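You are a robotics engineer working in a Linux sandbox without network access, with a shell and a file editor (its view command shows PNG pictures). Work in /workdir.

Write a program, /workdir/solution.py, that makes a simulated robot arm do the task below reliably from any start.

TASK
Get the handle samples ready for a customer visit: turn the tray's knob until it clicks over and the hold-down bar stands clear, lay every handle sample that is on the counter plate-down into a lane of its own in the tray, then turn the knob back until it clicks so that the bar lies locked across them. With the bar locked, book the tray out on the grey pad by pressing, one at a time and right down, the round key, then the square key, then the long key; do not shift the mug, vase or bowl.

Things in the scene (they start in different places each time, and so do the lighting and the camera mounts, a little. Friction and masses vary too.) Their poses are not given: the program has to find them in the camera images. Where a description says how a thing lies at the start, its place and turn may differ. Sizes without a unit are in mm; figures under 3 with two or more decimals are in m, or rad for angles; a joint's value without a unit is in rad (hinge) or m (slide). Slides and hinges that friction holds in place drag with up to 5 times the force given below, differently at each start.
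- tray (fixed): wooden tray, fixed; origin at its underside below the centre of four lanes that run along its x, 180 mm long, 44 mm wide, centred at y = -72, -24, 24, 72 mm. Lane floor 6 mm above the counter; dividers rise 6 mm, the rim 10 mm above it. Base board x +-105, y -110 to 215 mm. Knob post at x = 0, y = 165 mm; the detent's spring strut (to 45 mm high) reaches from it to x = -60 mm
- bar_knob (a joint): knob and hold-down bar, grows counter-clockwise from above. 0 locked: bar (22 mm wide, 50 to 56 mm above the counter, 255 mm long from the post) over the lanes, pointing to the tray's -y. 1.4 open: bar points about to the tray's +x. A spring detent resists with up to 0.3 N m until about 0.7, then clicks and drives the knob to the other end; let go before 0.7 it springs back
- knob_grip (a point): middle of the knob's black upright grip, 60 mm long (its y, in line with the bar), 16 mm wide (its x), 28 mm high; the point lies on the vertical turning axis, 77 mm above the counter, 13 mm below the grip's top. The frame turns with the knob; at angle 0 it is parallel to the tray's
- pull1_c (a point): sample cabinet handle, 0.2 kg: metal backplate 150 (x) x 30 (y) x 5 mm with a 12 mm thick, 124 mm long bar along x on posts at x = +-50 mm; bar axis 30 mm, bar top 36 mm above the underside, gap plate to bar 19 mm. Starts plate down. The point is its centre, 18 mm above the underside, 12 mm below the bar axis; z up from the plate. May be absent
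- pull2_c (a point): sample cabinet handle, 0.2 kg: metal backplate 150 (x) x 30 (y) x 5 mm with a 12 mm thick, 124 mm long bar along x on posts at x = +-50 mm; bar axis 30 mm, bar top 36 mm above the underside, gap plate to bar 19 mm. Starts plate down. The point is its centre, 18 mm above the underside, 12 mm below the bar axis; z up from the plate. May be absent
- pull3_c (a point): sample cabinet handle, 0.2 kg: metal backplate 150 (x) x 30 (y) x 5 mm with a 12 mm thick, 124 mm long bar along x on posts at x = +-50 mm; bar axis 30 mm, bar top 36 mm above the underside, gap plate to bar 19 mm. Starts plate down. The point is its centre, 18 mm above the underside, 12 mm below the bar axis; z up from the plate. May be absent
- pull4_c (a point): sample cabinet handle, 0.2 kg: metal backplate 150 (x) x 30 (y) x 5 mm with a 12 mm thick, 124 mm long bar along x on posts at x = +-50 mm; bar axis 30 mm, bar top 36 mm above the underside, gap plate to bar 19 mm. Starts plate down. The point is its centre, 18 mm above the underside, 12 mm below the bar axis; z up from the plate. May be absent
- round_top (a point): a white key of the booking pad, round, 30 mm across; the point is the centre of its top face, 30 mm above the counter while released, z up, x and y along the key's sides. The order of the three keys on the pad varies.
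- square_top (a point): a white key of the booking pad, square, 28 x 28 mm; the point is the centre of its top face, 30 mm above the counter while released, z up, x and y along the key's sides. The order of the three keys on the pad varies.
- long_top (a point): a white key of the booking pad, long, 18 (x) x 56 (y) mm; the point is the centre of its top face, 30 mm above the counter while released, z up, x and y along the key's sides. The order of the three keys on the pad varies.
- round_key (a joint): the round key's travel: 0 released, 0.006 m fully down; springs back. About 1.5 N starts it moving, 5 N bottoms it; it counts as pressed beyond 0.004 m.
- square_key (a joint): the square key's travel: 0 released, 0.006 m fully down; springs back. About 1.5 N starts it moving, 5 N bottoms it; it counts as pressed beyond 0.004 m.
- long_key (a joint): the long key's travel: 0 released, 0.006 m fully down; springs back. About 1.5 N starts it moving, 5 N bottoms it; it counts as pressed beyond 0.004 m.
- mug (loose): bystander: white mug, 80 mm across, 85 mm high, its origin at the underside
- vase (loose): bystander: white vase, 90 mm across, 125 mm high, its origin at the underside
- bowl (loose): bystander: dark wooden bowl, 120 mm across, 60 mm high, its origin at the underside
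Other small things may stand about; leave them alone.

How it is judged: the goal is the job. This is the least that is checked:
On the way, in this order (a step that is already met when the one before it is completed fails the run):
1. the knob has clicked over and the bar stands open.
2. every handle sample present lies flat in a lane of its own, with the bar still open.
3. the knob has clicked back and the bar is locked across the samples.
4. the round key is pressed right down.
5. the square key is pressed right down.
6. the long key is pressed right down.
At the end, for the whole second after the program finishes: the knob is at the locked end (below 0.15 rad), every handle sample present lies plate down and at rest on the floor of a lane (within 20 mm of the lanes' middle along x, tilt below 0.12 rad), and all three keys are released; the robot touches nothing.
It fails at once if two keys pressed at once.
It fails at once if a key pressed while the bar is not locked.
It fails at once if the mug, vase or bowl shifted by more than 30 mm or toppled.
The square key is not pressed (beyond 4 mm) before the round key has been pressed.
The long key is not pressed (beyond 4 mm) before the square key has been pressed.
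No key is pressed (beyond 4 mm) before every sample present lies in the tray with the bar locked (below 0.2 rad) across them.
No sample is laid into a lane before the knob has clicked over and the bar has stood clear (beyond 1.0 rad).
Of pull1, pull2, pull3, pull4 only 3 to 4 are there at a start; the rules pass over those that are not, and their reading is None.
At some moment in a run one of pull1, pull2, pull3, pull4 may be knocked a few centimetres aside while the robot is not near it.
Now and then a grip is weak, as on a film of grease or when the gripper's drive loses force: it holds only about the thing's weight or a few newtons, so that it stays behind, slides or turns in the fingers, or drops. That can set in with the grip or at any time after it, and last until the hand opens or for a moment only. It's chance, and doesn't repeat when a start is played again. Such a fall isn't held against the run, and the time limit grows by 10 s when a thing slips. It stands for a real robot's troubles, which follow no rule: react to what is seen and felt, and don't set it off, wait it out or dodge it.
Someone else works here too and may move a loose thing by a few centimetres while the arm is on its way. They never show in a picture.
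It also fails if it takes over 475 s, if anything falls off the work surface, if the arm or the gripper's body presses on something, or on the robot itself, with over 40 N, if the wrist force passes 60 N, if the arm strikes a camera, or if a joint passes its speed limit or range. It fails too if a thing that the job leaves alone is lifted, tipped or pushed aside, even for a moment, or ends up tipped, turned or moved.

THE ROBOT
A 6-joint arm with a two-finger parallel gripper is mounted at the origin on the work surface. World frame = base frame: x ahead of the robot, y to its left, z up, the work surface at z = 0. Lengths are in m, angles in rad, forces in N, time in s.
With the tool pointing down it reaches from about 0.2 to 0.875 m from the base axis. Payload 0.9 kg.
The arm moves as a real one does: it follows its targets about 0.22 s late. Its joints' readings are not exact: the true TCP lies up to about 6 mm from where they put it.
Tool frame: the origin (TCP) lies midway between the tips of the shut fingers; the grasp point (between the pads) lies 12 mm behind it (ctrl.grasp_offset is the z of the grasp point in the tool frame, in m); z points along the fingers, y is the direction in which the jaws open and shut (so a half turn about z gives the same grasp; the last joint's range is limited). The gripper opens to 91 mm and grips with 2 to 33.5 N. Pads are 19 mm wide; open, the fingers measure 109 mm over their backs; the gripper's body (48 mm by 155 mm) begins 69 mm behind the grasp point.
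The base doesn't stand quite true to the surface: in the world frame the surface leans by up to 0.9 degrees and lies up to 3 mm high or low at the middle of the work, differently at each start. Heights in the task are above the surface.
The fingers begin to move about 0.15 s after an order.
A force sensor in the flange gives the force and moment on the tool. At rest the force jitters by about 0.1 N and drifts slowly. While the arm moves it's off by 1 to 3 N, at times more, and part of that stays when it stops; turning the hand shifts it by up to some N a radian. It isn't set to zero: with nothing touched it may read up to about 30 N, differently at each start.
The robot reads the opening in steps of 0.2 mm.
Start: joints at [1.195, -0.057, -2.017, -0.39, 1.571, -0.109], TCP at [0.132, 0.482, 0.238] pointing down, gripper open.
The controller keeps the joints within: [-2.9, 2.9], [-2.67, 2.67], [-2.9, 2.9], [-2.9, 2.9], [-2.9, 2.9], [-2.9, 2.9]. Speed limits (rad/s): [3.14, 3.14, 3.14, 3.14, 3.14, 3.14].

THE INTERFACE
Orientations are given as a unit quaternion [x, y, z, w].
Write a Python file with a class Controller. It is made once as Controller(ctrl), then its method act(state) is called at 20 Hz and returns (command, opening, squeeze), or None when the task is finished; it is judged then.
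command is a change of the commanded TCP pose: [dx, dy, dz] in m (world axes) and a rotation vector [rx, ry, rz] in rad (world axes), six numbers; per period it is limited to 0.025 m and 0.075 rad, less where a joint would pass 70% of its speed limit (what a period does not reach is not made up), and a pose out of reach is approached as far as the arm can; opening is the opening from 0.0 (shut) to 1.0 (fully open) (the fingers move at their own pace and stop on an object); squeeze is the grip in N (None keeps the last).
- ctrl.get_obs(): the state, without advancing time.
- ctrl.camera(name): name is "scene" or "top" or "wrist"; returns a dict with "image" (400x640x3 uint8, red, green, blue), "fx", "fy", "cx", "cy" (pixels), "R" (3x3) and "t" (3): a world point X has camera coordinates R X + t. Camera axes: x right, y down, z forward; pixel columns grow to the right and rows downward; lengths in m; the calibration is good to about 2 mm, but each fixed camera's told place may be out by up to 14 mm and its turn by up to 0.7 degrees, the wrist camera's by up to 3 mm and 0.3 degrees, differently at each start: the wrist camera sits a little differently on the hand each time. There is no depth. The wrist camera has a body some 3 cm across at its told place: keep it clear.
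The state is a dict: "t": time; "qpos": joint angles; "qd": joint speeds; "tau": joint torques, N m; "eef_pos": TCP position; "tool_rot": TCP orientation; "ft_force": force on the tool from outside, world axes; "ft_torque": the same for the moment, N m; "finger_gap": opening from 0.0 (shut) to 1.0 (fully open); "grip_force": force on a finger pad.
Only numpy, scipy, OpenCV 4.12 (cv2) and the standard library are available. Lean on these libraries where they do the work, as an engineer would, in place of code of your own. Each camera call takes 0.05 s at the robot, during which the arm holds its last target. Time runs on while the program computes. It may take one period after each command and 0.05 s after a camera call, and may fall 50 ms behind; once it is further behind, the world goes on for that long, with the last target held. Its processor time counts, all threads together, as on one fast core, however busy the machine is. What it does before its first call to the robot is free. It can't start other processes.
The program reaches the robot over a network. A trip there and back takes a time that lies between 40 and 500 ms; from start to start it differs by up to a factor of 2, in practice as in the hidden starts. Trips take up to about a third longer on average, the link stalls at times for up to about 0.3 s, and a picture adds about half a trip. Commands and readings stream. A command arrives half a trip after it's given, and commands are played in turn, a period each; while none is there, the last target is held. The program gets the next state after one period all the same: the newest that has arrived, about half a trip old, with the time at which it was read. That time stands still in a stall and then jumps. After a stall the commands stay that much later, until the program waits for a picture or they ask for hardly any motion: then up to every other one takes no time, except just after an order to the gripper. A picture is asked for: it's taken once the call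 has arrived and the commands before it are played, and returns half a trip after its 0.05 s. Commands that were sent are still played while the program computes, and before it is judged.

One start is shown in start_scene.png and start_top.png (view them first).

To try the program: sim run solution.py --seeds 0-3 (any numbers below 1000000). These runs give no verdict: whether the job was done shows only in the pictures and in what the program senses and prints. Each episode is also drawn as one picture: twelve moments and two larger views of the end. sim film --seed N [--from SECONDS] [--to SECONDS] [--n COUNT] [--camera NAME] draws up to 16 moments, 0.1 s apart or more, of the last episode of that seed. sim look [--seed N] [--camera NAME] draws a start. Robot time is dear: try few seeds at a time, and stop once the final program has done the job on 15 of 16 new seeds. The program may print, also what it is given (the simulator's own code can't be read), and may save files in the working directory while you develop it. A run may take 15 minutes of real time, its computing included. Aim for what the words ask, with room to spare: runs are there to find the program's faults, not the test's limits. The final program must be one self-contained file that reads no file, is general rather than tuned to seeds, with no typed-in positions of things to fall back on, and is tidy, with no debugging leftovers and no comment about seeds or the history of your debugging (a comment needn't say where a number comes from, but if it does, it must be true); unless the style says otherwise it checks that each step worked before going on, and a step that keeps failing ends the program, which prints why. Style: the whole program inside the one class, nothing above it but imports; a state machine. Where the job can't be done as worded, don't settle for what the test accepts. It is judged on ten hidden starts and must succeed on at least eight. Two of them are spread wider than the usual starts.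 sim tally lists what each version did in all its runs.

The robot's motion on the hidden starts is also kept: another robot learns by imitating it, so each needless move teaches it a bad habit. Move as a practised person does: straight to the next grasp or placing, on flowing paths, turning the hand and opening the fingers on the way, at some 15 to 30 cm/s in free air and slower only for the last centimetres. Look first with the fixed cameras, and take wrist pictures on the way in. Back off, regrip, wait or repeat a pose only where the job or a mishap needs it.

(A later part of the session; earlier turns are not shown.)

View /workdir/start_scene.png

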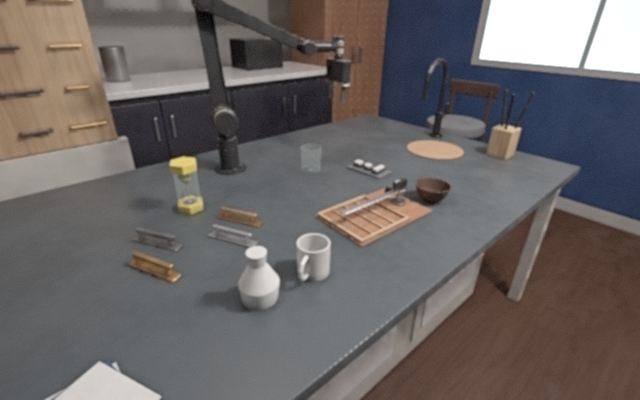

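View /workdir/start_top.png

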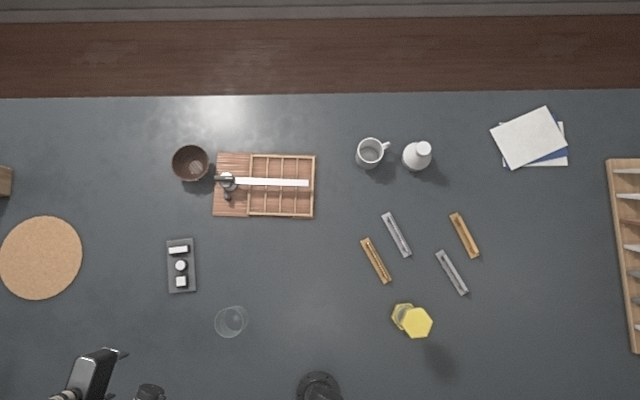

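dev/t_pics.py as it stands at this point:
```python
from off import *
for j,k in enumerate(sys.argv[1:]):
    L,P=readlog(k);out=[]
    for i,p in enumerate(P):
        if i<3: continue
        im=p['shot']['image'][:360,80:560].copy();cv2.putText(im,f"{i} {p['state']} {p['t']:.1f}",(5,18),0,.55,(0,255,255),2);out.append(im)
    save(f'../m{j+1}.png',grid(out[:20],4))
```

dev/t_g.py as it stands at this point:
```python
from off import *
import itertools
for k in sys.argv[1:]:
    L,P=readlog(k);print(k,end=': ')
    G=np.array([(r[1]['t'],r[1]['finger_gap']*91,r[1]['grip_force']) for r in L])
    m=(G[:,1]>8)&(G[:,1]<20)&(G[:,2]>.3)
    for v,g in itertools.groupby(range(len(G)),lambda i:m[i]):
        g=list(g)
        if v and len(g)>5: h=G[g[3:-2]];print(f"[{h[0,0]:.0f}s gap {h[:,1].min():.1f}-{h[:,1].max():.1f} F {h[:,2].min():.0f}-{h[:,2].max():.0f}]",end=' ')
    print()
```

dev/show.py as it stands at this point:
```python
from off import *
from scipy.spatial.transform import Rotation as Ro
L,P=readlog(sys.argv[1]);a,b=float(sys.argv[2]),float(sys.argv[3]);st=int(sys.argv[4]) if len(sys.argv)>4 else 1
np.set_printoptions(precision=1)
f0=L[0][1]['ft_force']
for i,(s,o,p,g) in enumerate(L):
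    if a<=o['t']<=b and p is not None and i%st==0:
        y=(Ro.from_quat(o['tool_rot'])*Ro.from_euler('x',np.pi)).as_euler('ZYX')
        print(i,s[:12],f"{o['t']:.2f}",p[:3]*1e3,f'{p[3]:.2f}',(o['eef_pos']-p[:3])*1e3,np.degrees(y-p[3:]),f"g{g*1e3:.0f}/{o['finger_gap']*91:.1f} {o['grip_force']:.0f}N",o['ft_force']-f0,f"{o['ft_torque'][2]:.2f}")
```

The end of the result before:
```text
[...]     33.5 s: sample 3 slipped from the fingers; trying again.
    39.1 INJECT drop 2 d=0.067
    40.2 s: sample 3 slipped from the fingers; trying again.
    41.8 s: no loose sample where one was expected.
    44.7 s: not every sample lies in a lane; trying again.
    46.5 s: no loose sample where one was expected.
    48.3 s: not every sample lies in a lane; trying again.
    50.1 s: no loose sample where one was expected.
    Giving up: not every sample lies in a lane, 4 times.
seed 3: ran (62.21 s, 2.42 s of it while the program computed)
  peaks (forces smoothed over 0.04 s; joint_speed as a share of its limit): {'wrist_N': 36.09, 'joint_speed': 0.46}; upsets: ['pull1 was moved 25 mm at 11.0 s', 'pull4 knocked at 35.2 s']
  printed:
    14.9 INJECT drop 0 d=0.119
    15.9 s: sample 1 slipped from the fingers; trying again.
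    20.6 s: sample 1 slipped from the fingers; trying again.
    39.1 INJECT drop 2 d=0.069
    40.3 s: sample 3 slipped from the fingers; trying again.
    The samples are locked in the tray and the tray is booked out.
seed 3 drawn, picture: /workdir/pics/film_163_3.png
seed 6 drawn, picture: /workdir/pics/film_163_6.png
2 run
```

```bash
cd /workdir/dev && python3 t_pics.py d6 d3; python3 t_g.py d6 d3; python3 show.py d6 32 34 1 | cut -c1-150;  python3 show.py d3 19 21 1 | cut -c1-150
```

View /workdir/m1.png

View /workdir/m2.png

```text
d6: [8s gap 15.8-15.8 F 30-30] [14s gap 11.5-11.5 F 13-13] [25s gap 11.8-11.8 F 13-13] [33s gap 11.5-11.5 F 12-13] [38s gap 11.5-11.5 F 13-13] 
d3: [8s gap 15.8-16.0 F 30-30] [15s gap 11.5-11.5 F 13-13] [20s gap 11.5-11.5 F 13-13] [25s gap 11.5-11.5 F 13-13] [31s gap 12.0-12.0 F 13-13] [39s gap 11.5-11.5 F 13-13] [44s gap 11.5-11.5 F 13-13] [50s gap 15.8-16.0 F 30-30] 
506 pick_sample 32.01 [ 568.1 -346.3   35.2] 0.77 [-16.  -65.1  83.3] [-1.8  0.   0. ] g42/42.0 0N [ 0.2 -1.   0.4] -0.01
507 pick_sample 32.06 [ 568.1 -346.3   32.2] 0.77 [-14.4 -58.9  83. ] [-1.7  0.   0. ] g42/42.0 0N [ 2.1 -1.   0.8] -0.02
508 pick_sample 32.10 [ 568.1 -346.3   29.3] 0.77 [-12.8 -52.8  82.6] [-1.5  0.   0. ] g42/42.0 0N [ 1.4 -0.8  1.7] -0.03
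509 pick_sample 32.13 [ 568.1 -346.3   26.3] 0.77 [-11.3 -47.2  82.6] [-1.3  0.   0. ] g42/42.0 0N [ 1.9 -1.1  0.3] -0.01
510 pick_sample 32.18 [ 568.1 -346.3   24.7] 0.77 [ -8.8 -38.7  79.4] [-1.1 -0.  -0.1] g42/42.0 0N [ 0.7 -0.9  0.9] -0.01
511 pick_sample 32.28 [ 568.1 -346.3   23.2] 0.77 [ -3.6 -21.7  66.9] [-0.6 -0.  -0.2] g42/42.0 0N [-0.1 -2.3  0.5] -0.01
512 pick_sample 32.33 [ 568.1 -346.3   23.2] 0.77 [ -0.6 -13.   58.1] [-0.3 -0.4 -0.1] g0/42.0 0N [3.  0.7 2.3] -0.03
513 pick_sample 32.34 [ 568.1 -346.3   23.2] 0.77 [ -0.4 -12.1  56.6] [-0.2 -0.4 -0.1] g0/42.0 0N [ 0.9 -2.3  2.2] -0.02
514 pick_sample 32.34 [ 568.1 -346.3   23.2] 0.77 [ -0.4 -12.1  56.6] [-0.2 -0.4 -0.1] g0/42.0 0N [ 0.9 -2.3  2.2] -0.02
515 pick_sample 32.39 [ 568.1 -346.3   23.2] 0.77 [ 0.5 -7.1 47.7] [-0.1 -0.4 -0. ] g0/42.0 0N [ 1.5 -1.7  0.9] -0.01
516 pick_sample 32.44 [ 568.1 -346.3   23.2] 0.77 [ 1.1 -3.5 39.4] [ 0.  -0.4  0. ] g0/42.0 0N [ 0.7 -0.3  0.3] -0.01
517 pick_sample 32.57 [ 568.1 -346.3   23.2] 0.77 [ 1.6  0.6 23.2] [ 0.1 -0.3  0. ] g0/42.0 0N [ 1.1 -1.2 -0. ] -0.01
518 pick_sample 32.62 [ 568.1 -346.3   23.2] 0.77 [ 1.4  0.9 18.5] [ 0.1 -0.2  0. ] g0/42.0 0N [ 1.  -0.6  0.6] -0.03
519 lay_sample 32.67 [ 568.1 -346.3   24.9] 0.77 [ 1.3  0.9 12.6] [ 0.1 -0.2 -0. ] g0/42.0 0N [ 2.2 -1.1 -0.1] 0.01
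520 lay_sample 32.73 [ 568.1 -346.3   27.3] 0.77 [0.8 0.5 5.5] [ 0.1 -0.1 -0. ] g0/42.0 0N [ 0.9 -0.1 -0.4] 0.01
521 lay_sample 32.78 [ 568.1 -346.3   32. ] 0.77 [ 0.3  0.  -2.1] [ 0.1  0.1 -0. ] g0/42.0 0N [ 1.6 -0.7 -0.8] 0.01
522 lay_sample 32.83 [ 568.1 -346.3   38.9] 0.77 [ -0.1  -0.3 -11.1] [ 0.   0.2 -0. ] g0/42.0 0N [1.2 0.2 0.5] -0.00
523 lay_sample 32.88 [ 568.1 -346.    47.6] 0.77 [ -0.1  -0.7 -21.3] [ 0.   0.1 -0. ] g0/39.6 0N [ 1.2 -0.5 -0.1] -0.01
524 lay_sample 32.93 [ 567.7 -343.8   56.4] 0.77 [  0.1  -3.3 -31. ] [ 0.2  0.1 -0. ] g0/33.9 0N [ 1.4 -0.6 -0.2] -0.01
525 lay_sample 32.97 [ 566.8 -339.    63.8] 0.76 [  0.7  -8.4 -39. ] [ 0.6  0.1 -0. ] g0/29.4 0N [ 1.5 -0.9  0.2] -0.01
526 lay_sample 33.02 [ 565.5 -331.4   70.3] 0.74 [  2.  -16.2 -45.9] [ 1.4  0.1 -0. ] g0/22.4 0N [ 1.4 -0.9  0.1] -0.01
527 lay_sample 33.07 [ 563.7 -321.2   75.2] 0.73 [  3.9 -26.1 -51.1] [ 2.3  0.1 -0. ] g0/15.0 1N [ 1.6 -1.3 -0.2] -0.00
528 lay_sample 33.13 [ 561.6 -309.3   78.6] 0.71 [  6.1 -38.2 -54.5] [ 3.5  0.1 -0.1] g0/11.5 13N [ 0.9 -0.7  1.4] -0.01
529 lay_sample 33.18 [ 559.5 -297.    80.6] 0.69 [  8.2 -50.5 -56.5] [ 4.7  0.1 -0.1] g0/11.5 13N [ 1.  -0.5  1.5] -0.01
530 lay_sample 33.23 [ 557.3 -284.6   81.7] 0.67 [ 10.4 -62.9 -57.6] [ 5.9  0.  -0.1] g0/11.5 13N [ 0.9 -1.2  1.6] -0.01
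531 lay_sample 33.28 [ 555.1 -272.1   82. ] 0.65 [ 12.1 -75.1 -57.8] [7.1 0.1 0. ] g0/11.5 12N [ 1.4 -1.5 -0.1] -0.01
532 lay_sample 33.33 [ 553.  -259.7   82. ] 0.62 [ 13.7 -86.9 -57.4] [8.3 0.1 0.2] g0/11.5 12N [ 1.  -1.3 -1.9] -0.00
533 lay_sample 33.36 [ 550.8 -247.2   82. ] 0.60 [ 15.6 -99.  -55.9] [9.5 0.1 0.3] g0/11.5 12N [ 1.4 -1.5 -2.2] -0.01
534 lay_sample 33.41 [ 548.6 -234.7   82. ] 0.58 [  17.3 -110.9  -52.1] [10.7  0.1  0.4] g0/11.5 12N [ 0.7 -1.7 -2.5] -0.01
535 lay_sample 33.45 [ 546.4 -222.3   82. ] 0.56 [  19.4 -122.9  -47.5] [11.9  0.1  0.4] g0/10.7 12N [ 0.  -1.5  2.4] -0.02
536 lay_sample 33.49 [ 544.3 -209.8   82. ] 0.54 [  22.7 -135.   -40.3] [13.   0.   0.1] g0/4.8 0N [ 1.7 -1.   0.6] -0.01
537 reach_sample 33.54 [ 544.3 -209.8   83.6] 0.54 [  22.9 -133.2  -34.2] [12.7  0.   0. ] g42/1.6 0N [ 2.1 -1.3 -0.6] -0.01
538 reach_sample 33.63 [ 544.3 -209.8   85.9] 0.54 [  22.5 -125.1  -23.1] [11.9 -0.  -0.2] g42/0.5 0N [ 0.  -1.3 -0.2] -0.02
539 reach_sample 33.68 [ 544.3 -209.8   90.5] 0.54 [  21.5 -117.7  -22. ] [11.1 -0.  -0.2] g42/0.5 0N [ 0.2 -1.9  0.6] -0.02
540 reach_sample 33.73 [ 544.3 -209.9   97. ] 0.54 [  20.1 -108.6  -24. ] [10.3 -0.  -0.2] g42/0.5 0N [ 1.8 -1.7 -0.5] -0.01
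541 reach_sample 33.78 [ 544.3 -211.1  103.8] 0.54 [ 18.4 -97.1 -27.3] [ 9.2 -0.  -0.2] g42/0.5 0N [ 2.5 -0.4  0.6] -0.03
542 reach_sample 33.82 [ 544.5 -215.1  109.8] 0.55 [ 16.9 -85.7 -31.8] [ 8.2 -0.  -0.2] g42/0.5 0N [ 1.8 -2.   0.4] -0.01
543 reach_sample 33.86 [ 544.9 -222.   115. ] 0.56 [ 14.8 -69.3 -35.4] [ 6.7 -0.  -0.1] g42/0.5 0N [ 2.4 -2.1  0.1] -0.01
544 reach_sample 33.91 [ 545.5 -231.6  119. ] 0.57 [ 12.3 -47.9 -38.2] [ 4.8 -0.  -0.1] g42/0.5 0N [ 1.4 -0.5  1.9] -0.02
545 reach_sample 33.98 [ 546.1 -243.3  121.9] 0.59 [  9.  -20.1 -40. ] [ 2.3 -0.  -0.1] g42/0.5 0N [ 1.2 -1.2  0.9] -0.02
285 pick_sample 19.02 [ 548.1 -127.2   38.4] -0.33 [-35.6  27.   74.8] [5.7 0.  0. ] g30/30.5 0N [-0.2 -2.2  0.1] -0.01
286 pick_sample 19.07 [ 548.1 -127.2   35.5] -0.33 [-31.5  24.1  76. ] [5.1 0.  0. ] g30/30.2 0N [ 0.1 -1.6  0. ] -0.01
287 pick_sample 19.12 [ 548.1 -127.2   33.8] -0.33 [-26.5  20.4  74.8] [ 4.4 -0.   0. ] g30/30.0 0N [-0.3 -2.2 -0.5] -0.00
288 pick_sample 19.17 [ 548.1 -127.2   32.3] -0.33 [-22.   17.1  73. ] [ 3.7 -0.   0. ] g30/30.0 0N [ 0.8 -2.6 -0.7] -0.01
289 pick_sample 19.22 [ 548.1 -127.2   32.3] -0.33 [-17.5  13.3  68.4] [2.9 0.  0. ] g0/30.0 0N [-0.1 -2.5 -0.5] -0.01
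290 pick_sample 19.27 [ 548.1 -127.2   32.3] -0.33 [-14.    9.9  64.2] [2.2 0.  0. ] g0/30.0 0N [-0.7 -2.3  0.7] -0.01
291 pick_sample 19.32 [ 548.1 -127.2   32.3] -0.33 [-10.    6.2  58.9] [ 1.5 -0.  -0. ] g0/30.0 0N [ 0.2 -2.4  0.2] -0.00
292 pick_sample 19.38 [ 548.1 -127.2   32.3] -0.33 [-7.2  3.3 52.9] [ 1.  -0.1 -0.1] g0/30.0 0N [-0.1 -3.3  0.2] -0.01
293 pick_sample 19.43 [ 548.1 -127.2   32.3] -0.33 [-5.2  0.8 45.8] [ 0.6 -0.  -0.3] g0/30.0 0N [-1.  -3.4  0.4] -0.00
294 pick_sample 19.48 [ 548.1 -127.2   32.3] -0.33 [-3.7 -0.4 38.4] [ 0.4  0.  -0.3] g0/30.0 0N [ 0.5 -2.7 -0.9] -0.00
295 pick_sample 19.52 [ 548.1 -127.2   32.3] -0.33 [-2.6 -1.  31.5] [ 0.2  0.1 -0.3] g0/30.0 0N [ 1.5 -2.8 -0.7] -0.01
296 lay_sample 19.57 [ 548.1 -127.2   34. ] -0.33 [-1.6 -1.4 24.1] [ 0.   0.  -0.2] g0/30.0 0N [ 0.6 -2.  -0.3] -0.00
297 lay_sample 19.59 [ 548.1 -127.2   36.2] -0.33 [-1.2 -1.5 20.2] [ 0.   0.  -0.2] g0/30.0 0N [-0.1 -2.3 -0.3] -0.01
298 lay_sample 19.61 [ 548.1 -127.2   40.8] -0.33 [-0.8 -1.5 14. ] [-0.  -0.  -0.1] g0/30.0 0N [ 0.  -1.7 -0.2] -0.00
299 lay_sample 19.66 [ 548.1 -127.2   47.5] -0.33 [ 0.1 -1.6  3.1] [-0.1 -0.1 -0.1] g0/30.0 0N [ 0.1 -2.2  0.6] -0.01
300 lay_sample 19.71 [ 547.3 -126.3   54.6] -0.33 [ 1.4 -2.1 -7.9] [-0.3 -0.1  0. ] g0/30.0 0N [ 0.2 -2.1 -0.5] -0.01
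301 lay_sample 19.78 [ 545.1 -123.6   60.9] -0.32 [  3.7  -4.4 -19.4] [-0.9 -0.1  0. ] g0/30.0 0N [ 0.4 -3.7 -0.3] -0.00
302 lay_sample 19.83 [ 541.2 -118.9   66.2] -0.30 [  7.5  -8.6 -27.5] [-1.9 -0.   0. ] g0/30.0 0N [ 0.9 -2.8 -0.3] -0.01
303 lay_sample 19.88 [ 535.7 -112.3   70.3] -0.27 [ 13.  -14.5 -33.7] [-3.3 -0.   0. ] g0/30.0 0N [ 0.1 -1.4 -0.3] -0.00
304 lay_sample 19.93 [ 529.  -104.2   73.2] -0.24 [ 19.6 -22.7 -37.7] [-5.2 -0.   0. ] g0/27.6 0N [-0.4 -2.1  0.1] -0.00
305 lay_sample 19.98 [521.9 -95.7  74.8] -0.21 [ 26.6 -31.4 -40.4] [-7.1 -0.  -0. ] g0/21.9 0N [-0.4 -1.7  0.3] 0.00
306 lay_sample 20.02 [514.7 -87.1  75.6] -0.17 [ 33.8 -39.8 -41.8] [-9.1 -0.   0. ] g0/15.0 0N [-0.5 -1.7  0.2] -0.00
307 lay_sample 20.07 [507.5 -78.4  75.7] -0.14 [ 40.9 -49.1 -42.2] [-10.9  -0.1  -0.1] g0/11.5 13N [-1.4 -1.3  1.1] -0.00
308 lay_sample 20.12 [500.4 -69.8  75.3] -0.11 [ 48.2 -57.8 -41.8] [-12.9  -0.1  -0.1] g0/11.5 13N [-1.5 -1.9  1.7] -0.00
309 lay_sample 20.18 [493.2 -61.2  74. ] -0.07 [ 55.4 -66.4 -40.5] [-14.9  -0.1  -0.1] g0/11.5 13N [-1.4 -2.   1.7] -0.00
310 lay_sample 20.22 [486.2 -52.7  71.5] -0.04 [ 62.4 -74.9 -38. ] [-16.8  -0.1  -0.1] g0/11.5 13N [-1.4 -2.   1.8] -0.01
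311 lay_sample 20.27 [479.8 -45.1  67.5] -0.01 [ 68.5 -82.5 -34.1] [-18.5  -0.1  -0.1] g0/11.5 13N [ 0.5 -2.9 -0.4] -0.00
312 lay_sample 20.32 [475.  -39.3  62.2] 0.01 [ 72.4 -88.  -28.5] [-19.9   0.2  -0.1] g0/11.5 13N [-0.7 -1.6 -2.9] -0.01
313 lay_sample 20.37 [471.8 -35.4  55.7] 0.03 [ 74.8 -91.6 -20.1] [-20.8   0.3  -0.1] g0/11.5 13N [-0.2 -1.7 -3.2] 0.00
314 lay_sample 20.42 [470.2 -33.4  48.5] 0.04 [ 75.8 -93.3  -9.4] [-21.2   0.4  -0.1] g0/11.5 13N [-0.1 -2.6 -4.2] -0.00
315 lay_sample 20.47 [469.7 -32.9  42.6] 0.04 [ 75.9 -93.7   1.7] [-21.3   0.3  -0.1] g0/10.5 13N [-1.7 -2.7  2. ] -0.00
316 lay_sample 20.52 [469.7 -32.9  38.5] 0.04 [ 76.3 -93.7  13.4] [-21.1  -0.1  -0.1] g0/4.3 0N [ 0.2 -2.9  0.5] -0.01
317 reach_sample 20.57 [469.7 -32.9  40.1] 0.04 [ 74.2 -91.4  17.3] [-20.5  -0.1  -0.1] g42/1.4 0N [ 1.6 -2.7 -0.4] -0.01
318 reach_sample 20.62 [469.7 -32.9  42.4] 0.04 [ 71.  -87.3  20.1] [-19.5  -0.1  -0.1] g42/0.5 0N [ 0.7 -2.6 -0.6] -0.01
319 reach_sample 20.70 [469.7 -32.9  46.9] 0.04 [ 63.4 -77.5  21.9] [-17.3  -0.2  -0.1] g42/0.5 0N [-1.5 -3.9 -0.8] 0.00
320 reach_sample 20.75 [469.7 -32.9  53.5] 0.04 [ 57.7 -70.5  18. ] [-15.8  -0.2  -0.1] g42/0.5 0N [-0.5 -3.9 -0. ] 0.00
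321 reach_sample 20.80 [469.7 -32.9  61.9] 0.04 [ 51.3 -62.8  11.3] [-14.1  -0.1  -0.1] g42/0.5 0N [ 0.7 -3.1 -1.1] -0.01
322 reach_sample 20.87 [469.9 -33.2  72.1] 0.04 [ 42.4 -51.7   2.1] [-11.6  -0.1  -0.1] g42/0.5 0N [ 0.9 -1.6  0.7] -0.00
323 reach_sample 20.92 [470.8 -34.6  82. ] 0.03 [ 34.8 -41.8  -7.9] [-9.4 -0.1 -0.1] g42/0.5 0N [ 0.6 -1.8  1.4] -0.01
324 reach_sample 20.97 [472.7 -37.5  90.8] 0.02 [ 26.3 -30.3 -17.9] [-6.8 -0.1 -0.1] g42/0.5 0N [ 0.6 -1.8 -0.7] -0.00
325 reach_sample 20.97 [475.5 -41.9  98.4] 0.00 [ 23.5 -25.9 -25.4] [-5.8 -0.1 -0.1] g42/0.5 0N [ 0.6 -1.8 -0.7] -0.00
```

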